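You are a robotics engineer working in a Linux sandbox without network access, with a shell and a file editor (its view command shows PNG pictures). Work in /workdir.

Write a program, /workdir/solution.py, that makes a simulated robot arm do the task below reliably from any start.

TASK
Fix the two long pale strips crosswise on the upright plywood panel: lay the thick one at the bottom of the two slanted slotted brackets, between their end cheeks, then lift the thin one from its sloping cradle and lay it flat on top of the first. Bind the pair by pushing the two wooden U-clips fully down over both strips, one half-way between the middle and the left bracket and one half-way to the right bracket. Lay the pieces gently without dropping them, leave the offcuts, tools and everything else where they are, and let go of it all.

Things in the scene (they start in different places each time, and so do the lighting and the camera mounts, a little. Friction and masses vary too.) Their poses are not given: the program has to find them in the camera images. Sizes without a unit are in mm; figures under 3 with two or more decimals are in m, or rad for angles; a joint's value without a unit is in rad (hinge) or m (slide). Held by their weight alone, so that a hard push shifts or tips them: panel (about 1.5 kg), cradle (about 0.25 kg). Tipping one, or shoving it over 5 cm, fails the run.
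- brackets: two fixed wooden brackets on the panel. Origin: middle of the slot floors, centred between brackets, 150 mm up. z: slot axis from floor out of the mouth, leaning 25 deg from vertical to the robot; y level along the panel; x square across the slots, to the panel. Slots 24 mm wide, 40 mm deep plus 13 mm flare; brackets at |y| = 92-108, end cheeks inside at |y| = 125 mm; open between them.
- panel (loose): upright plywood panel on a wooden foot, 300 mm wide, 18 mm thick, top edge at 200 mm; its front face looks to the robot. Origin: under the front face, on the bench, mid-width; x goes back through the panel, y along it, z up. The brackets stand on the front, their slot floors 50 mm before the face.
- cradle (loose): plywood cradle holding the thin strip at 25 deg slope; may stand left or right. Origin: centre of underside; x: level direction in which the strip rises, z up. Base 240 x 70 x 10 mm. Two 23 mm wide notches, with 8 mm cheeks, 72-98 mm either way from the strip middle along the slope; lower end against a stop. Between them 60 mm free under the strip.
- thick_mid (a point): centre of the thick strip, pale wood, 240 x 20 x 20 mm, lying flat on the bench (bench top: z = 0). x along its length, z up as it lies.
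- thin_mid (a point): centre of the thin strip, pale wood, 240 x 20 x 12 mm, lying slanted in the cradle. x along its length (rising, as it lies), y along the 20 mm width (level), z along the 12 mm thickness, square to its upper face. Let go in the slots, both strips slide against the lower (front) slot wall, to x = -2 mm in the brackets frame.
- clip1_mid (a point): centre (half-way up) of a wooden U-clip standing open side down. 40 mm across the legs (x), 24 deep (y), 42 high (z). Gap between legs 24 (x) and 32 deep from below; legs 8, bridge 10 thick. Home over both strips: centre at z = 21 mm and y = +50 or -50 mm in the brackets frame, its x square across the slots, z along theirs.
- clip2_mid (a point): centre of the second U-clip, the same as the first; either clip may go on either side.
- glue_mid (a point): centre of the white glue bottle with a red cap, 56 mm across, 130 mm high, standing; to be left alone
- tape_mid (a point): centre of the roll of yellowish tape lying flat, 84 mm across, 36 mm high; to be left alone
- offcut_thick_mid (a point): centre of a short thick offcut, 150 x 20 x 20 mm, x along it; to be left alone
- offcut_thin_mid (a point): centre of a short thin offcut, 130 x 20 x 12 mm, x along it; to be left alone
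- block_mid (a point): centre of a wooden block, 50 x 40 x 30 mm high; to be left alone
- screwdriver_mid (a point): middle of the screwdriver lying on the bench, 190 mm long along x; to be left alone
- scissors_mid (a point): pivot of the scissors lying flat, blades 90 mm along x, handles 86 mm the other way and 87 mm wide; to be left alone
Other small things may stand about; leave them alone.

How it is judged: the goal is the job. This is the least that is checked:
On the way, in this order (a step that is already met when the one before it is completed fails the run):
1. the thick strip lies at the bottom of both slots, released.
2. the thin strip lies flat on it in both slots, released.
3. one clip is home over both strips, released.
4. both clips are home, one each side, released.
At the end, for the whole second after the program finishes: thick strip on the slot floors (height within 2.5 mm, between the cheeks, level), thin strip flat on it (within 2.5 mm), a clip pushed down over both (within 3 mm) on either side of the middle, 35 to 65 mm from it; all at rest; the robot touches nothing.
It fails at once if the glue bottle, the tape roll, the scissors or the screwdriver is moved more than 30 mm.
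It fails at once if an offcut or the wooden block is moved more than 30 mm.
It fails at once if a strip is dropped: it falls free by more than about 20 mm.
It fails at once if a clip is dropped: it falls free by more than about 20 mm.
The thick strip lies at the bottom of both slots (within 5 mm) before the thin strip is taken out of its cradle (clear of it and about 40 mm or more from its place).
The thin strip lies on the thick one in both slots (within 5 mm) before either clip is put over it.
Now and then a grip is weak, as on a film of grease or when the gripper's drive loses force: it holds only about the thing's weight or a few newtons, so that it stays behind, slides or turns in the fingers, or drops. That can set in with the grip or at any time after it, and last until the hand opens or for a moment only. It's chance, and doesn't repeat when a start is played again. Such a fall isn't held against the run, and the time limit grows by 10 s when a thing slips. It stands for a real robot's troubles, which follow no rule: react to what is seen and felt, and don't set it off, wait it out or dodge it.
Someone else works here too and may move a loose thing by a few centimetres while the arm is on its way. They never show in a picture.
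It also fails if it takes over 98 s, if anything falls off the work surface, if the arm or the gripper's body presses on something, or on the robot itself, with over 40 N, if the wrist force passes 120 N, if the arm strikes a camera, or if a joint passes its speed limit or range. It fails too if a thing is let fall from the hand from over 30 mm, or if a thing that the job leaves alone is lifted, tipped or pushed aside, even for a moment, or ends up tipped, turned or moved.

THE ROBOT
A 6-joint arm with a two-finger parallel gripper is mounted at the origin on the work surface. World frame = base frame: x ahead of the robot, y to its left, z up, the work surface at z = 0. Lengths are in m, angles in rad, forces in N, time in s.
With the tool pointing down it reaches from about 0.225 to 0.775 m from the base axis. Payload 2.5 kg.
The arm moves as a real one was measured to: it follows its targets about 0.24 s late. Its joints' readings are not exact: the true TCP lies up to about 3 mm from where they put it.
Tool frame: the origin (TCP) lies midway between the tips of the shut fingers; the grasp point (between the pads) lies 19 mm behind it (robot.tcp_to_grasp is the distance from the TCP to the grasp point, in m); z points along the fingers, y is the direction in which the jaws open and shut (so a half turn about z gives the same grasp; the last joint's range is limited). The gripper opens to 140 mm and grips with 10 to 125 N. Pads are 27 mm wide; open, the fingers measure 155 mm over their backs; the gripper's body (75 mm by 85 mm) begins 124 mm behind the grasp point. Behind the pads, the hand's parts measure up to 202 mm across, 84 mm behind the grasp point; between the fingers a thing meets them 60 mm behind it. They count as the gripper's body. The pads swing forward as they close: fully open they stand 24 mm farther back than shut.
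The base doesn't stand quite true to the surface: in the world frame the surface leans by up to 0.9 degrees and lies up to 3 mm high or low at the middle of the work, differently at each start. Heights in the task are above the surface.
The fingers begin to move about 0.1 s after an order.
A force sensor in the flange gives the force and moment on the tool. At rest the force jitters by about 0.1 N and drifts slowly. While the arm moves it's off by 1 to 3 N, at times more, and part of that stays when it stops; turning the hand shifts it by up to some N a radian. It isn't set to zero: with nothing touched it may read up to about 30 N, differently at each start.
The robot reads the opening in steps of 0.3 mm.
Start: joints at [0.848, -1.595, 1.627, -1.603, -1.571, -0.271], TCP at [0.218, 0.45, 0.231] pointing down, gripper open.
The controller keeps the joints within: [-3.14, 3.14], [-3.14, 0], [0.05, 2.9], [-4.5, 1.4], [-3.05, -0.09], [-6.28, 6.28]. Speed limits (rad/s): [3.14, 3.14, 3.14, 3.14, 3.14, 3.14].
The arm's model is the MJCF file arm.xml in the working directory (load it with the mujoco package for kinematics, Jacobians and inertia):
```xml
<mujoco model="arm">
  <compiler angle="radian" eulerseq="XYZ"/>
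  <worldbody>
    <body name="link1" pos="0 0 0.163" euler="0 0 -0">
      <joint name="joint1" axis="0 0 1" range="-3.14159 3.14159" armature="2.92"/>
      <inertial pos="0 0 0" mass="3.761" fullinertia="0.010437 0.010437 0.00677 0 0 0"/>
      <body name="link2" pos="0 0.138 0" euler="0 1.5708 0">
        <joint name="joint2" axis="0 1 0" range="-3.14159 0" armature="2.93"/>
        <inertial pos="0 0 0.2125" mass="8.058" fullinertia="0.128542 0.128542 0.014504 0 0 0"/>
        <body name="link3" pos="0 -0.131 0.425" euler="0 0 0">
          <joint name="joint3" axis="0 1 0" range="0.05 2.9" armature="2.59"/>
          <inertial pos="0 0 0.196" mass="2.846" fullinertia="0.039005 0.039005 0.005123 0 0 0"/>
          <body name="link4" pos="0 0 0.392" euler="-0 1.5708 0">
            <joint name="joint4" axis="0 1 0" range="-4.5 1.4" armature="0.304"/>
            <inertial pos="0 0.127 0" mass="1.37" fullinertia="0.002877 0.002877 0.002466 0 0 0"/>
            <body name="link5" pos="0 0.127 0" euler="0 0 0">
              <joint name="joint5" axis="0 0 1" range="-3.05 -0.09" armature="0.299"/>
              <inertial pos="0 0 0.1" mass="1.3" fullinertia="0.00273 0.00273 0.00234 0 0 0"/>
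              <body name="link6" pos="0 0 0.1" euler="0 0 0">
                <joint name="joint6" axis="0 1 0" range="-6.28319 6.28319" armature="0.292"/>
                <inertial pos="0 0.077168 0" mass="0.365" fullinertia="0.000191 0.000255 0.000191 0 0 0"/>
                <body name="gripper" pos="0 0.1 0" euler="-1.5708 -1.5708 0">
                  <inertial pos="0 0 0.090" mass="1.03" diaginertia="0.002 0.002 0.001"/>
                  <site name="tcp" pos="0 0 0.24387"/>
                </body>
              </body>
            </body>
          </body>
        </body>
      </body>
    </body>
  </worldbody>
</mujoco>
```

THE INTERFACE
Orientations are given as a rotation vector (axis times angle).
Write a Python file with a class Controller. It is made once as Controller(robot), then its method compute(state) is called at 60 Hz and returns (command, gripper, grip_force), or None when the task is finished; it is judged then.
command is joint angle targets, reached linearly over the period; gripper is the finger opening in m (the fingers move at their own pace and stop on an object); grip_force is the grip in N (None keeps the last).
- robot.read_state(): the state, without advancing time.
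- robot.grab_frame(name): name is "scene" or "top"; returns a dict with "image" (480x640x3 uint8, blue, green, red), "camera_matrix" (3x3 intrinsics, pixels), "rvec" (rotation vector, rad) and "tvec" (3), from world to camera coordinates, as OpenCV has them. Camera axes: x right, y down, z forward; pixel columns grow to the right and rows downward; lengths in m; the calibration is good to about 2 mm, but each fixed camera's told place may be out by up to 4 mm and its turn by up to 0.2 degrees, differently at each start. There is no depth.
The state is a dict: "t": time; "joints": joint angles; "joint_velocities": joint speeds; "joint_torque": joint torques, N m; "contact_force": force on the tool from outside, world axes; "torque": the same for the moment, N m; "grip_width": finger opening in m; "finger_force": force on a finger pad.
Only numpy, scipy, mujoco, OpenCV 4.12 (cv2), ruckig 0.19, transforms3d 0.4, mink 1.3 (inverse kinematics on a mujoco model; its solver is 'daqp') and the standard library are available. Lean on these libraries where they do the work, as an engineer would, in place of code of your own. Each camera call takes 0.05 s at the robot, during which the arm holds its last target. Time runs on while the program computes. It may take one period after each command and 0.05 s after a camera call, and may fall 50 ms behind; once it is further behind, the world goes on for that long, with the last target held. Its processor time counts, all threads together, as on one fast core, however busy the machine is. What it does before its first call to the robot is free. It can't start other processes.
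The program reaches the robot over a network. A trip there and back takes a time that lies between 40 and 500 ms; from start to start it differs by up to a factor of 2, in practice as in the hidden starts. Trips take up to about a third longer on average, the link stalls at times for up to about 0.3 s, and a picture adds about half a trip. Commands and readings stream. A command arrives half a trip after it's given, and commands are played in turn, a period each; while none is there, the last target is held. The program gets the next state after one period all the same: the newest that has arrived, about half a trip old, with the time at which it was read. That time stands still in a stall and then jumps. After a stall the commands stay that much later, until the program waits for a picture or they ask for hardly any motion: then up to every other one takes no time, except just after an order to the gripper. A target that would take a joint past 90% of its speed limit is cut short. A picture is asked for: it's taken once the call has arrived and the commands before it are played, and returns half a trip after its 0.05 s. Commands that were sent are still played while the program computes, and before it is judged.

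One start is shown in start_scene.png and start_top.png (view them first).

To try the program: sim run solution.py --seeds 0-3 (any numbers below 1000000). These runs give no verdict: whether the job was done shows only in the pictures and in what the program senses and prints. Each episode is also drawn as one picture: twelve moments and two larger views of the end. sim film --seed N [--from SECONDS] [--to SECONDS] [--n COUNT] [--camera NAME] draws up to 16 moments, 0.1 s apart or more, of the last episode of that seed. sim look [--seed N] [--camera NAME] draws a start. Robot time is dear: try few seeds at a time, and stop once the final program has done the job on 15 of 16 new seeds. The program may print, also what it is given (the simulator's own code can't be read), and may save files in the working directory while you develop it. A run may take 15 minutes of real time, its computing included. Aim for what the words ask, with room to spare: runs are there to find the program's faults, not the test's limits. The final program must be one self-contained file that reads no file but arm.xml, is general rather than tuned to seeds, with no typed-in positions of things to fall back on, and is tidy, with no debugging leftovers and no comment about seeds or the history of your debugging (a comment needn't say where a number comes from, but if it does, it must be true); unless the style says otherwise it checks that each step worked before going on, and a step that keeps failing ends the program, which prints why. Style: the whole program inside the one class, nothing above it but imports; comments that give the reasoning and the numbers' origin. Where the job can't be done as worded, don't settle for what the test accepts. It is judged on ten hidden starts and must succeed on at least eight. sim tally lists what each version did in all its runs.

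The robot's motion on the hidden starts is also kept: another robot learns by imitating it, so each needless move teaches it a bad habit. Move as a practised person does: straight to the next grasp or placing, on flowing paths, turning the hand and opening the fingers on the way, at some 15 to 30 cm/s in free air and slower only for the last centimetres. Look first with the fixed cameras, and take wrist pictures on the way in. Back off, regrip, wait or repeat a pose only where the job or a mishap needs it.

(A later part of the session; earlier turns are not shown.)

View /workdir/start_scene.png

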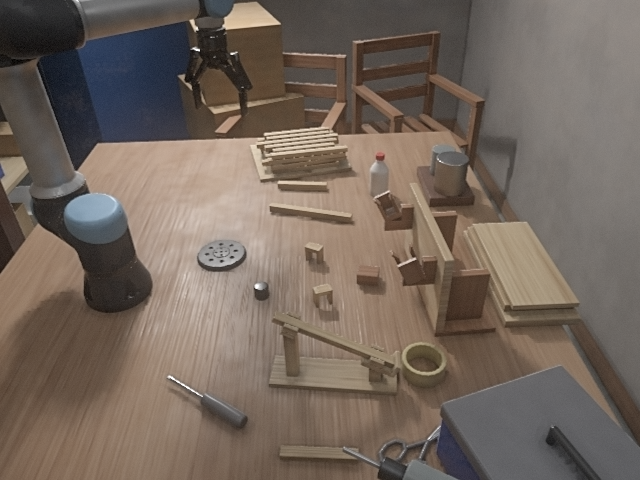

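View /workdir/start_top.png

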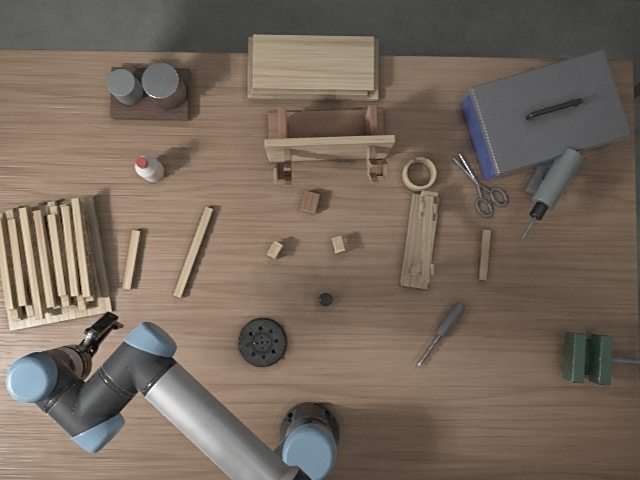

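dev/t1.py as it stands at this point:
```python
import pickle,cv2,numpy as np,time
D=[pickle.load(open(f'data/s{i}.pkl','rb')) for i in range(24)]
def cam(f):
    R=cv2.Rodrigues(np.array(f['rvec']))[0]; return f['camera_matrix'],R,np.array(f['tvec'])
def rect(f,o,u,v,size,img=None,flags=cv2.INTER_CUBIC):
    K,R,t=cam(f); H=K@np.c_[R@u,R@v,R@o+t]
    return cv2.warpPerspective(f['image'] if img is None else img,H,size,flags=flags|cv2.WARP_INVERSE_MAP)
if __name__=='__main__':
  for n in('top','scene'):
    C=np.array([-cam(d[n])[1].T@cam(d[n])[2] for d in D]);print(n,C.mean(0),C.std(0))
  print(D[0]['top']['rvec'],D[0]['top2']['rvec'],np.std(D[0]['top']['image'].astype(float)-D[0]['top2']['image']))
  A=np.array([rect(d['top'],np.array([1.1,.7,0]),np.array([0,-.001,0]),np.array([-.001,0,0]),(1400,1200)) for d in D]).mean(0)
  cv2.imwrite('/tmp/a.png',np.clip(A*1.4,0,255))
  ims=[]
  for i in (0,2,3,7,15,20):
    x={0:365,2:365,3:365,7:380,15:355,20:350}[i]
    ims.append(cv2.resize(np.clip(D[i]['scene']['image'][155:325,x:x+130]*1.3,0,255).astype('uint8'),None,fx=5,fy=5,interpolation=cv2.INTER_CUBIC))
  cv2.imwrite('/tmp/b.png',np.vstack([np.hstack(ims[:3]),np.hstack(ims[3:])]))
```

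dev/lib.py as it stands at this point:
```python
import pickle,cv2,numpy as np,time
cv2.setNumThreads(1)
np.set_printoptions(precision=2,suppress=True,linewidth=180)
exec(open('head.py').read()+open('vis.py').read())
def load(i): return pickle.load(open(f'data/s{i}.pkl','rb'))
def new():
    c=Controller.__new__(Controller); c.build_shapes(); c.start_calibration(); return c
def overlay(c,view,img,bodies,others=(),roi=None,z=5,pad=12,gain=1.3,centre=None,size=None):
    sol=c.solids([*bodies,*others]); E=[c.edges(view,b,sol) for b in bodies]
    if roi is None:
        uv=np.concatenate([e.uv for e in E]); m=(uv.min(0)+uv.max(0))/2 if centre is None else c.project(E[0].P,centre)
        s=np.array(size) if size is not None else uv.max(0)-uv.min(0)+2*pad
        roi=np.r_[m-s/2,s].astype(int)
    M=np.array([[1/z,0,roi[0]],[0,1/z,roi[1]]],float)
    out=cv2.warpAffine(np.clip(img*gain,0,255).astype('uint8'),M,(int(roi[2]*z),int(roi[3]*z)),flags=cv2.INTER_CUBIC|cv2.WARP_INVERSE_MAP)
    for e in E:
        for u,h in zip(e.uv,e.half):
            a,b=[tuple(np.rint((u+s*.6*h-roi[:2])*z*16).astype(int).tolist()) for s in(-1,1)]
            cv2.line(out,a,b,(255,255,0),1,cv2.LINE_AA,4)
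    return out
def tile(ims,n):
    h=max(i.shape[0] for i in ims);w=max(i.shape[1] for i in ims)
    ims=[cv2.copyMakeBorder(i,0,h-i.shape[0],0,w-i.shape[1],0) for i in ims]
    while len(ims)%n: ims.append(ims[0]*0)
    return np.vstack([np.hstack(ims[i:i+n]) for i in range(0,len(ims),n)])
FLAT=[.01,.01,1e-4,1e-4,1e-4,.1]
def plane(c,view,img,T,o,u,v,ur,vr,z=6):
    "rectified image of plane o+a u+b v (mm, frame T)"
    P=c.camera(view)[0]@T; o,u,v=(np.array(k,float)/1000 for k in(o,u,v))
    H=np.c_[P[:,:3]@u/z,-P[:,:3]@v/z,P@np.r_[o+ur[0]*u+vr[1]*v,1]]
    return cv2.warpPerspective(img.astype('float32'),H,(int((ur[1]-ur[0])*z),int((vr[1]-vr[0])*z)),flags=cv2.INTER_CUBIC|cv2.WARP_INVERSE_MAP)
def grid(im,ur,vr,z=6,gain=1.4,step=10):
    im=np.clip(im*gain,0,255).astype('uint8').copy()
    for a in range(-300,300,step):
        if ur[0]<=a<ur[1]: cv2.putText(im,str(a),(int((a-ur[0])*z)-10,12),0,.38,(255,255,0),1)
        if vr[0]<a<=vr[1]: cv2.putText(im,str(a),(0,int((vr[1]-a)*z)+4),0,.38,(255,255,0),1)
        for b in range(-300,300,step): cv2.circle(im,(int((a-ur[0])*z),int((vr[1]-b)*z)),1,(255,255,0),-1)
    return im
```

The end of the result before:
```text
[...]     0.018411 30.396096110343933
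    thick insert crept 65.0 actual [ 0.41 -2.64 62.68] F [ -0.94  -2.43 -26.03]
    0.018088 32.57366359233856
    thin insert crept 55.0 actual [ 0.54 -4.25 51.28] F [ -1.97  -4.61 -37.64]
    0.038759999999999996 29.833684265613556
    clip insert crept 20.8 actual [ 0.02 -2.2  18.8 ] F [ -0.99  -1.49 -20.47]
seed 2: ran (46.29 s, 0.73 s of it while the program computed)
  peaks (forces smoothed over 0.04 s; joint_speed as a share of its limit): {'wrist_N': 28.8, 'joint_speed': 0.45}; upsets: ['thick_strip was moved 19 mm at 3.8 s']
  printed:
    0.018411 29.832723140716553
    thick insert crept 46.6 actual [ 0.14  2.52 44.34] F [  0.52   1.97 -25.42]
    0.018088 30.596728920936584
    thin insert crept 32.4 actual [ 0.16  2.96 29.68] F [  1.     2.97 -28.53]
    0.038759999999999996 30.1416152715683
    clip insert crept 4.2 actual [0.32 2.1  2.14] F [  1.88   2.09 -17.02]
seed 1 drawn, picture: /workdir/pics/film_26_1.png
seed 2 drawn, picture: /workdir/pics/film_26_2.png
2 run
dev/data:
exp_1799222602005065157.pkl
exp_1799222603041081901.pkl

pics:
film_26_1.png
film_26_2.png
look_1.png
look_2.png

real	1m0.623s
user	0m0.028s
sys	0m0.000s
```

View /workdir/pics/film_26_1.png

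```bash
cd /workdir/dev; mv data/exp_*5157.pkl data/e1.pkl; mv data/exp_*.pkl data/e2.pkl; python -c "import matplotlib" ; sed -i "s/+open('vis.py').read())/+open('vis.py').read()+open('mot.py').read())/; s/c.start_calibration(); return c/c.start_calibration(); c.load_arm(); return c/" lib.py
cat > t4.py <<'E'
from lib import *
c=new()
E=pickle.load(open('data/e1.pkl','rb'));L=E['log']
last=None
for i,(tag,s,q,o) in enumerate(L):
    if tag!=last: i0=i;last=tag;print('--',tag);f0=s['contact_force']
    n=sum(l[0]==tag for l in L);k=i-i0
    if (tag=='thick go' and k%8==0) or (tag=='thick down' and k%4==0)or (tag=='thick close' and k%3==0 and k<40) or (tag=='thick insert' and k>n-90 and k%3==0) or (tag=='thick open' and k%3==0 and k<36) or (tag=='thick carry' and k%10==0):
        A=c.tool_pose(q);B=c.tool_pose(s['joints'])
        print(k,round(s['t'],3),A[:3,3]*1000,(np.linalg.inv(A)@B)[:3,3]*1000,A[:3,:3].T@(s['contact_force']-f0),round(s['grip_width']*1000,1),round(s['finger_force'],1))
ims=[]
for tag,F,s,err,B in E['pics']:
    if tag.split()[-1] not in('hover','above'):continue
    c.errors=err
    for n in F:
        v=c.develop(n,F[n]);uv=c.project(c.camera(v)[0],c.tool_pose(s['joints'])[:3,3])
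        M=np.array([[.25,0,uv[0]-65],[0,.25,uv[1]-65]])
        ims.append(cv2.warpAffine(cv2.convertScaleAbs(F[n]['image'],alpha=1.3),M,(520,520),flags=cv2.INTER_CUBIC|cv2.WARP_INVERSE_MAP))
cv2.imwrite('/tmp/a.png',tile(ims,4))
E
python t4.py
```

View /tmp/a.png

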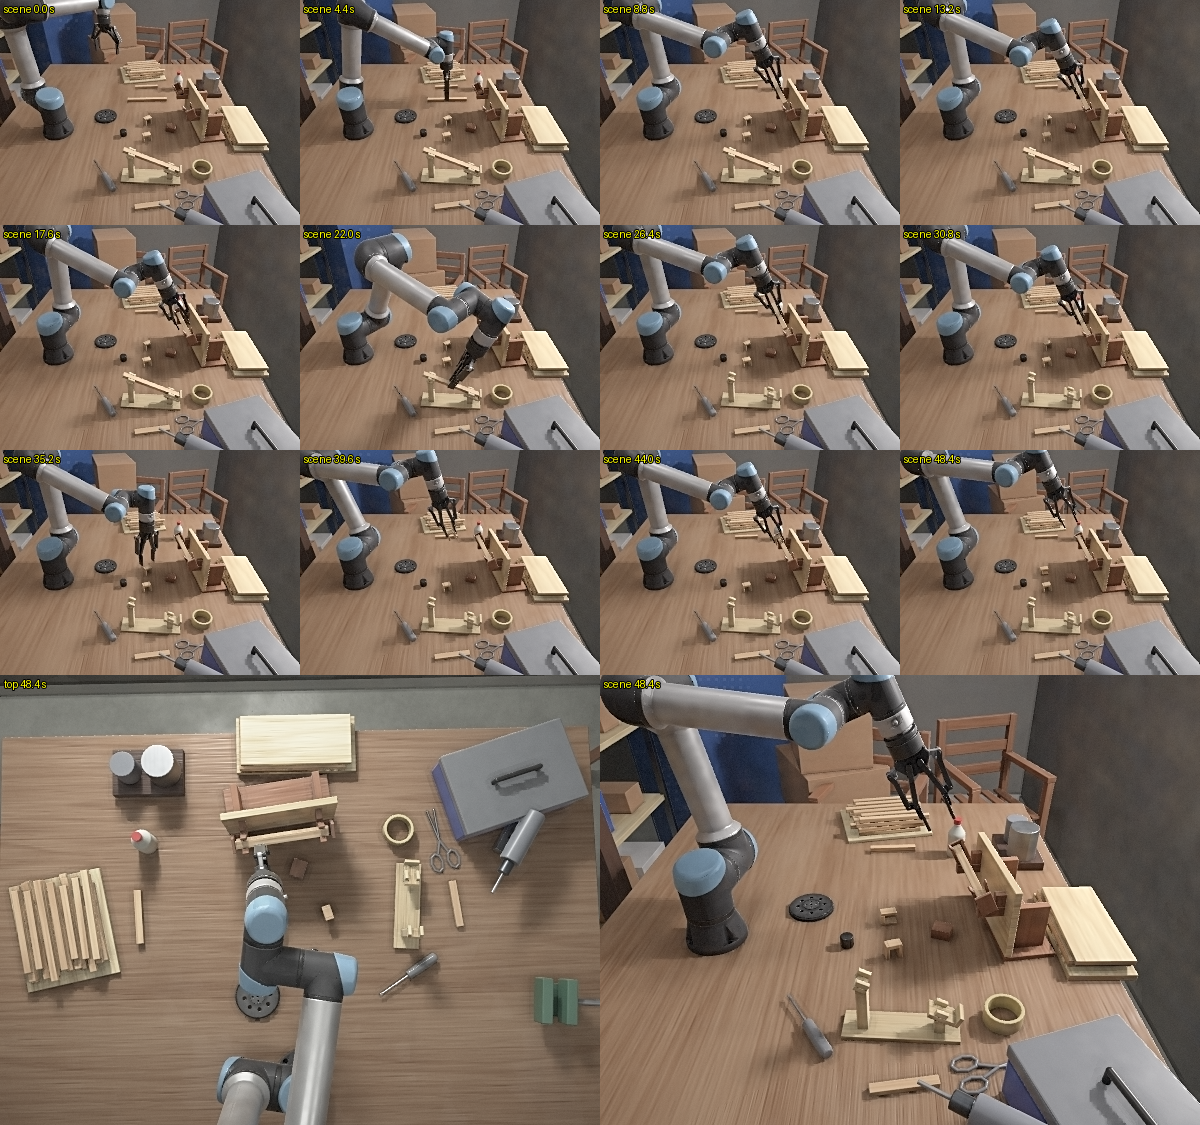

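```text
Traceback (most recent call last):
  File "<string>", line 1, in <module>
    import matplotlib
ModuleNotFoundError: No module named 'matplotlib'
Traceback (most recent call last):
  File "/workdir/dev/t4.py", line 2, in <module>
    c=new()
  File "/workdir/dev/lib.py", line 7, in new
    c=Controller.__new__(Controller); c.build_shapes(); c.start_calibration(); c.load_arm(); return c
                                                                               ~~~~~~~~~~^^
  File "<string>", line 357, in load_arm
ValueError: ParseXML: Error opening file 'arm.xml'
```

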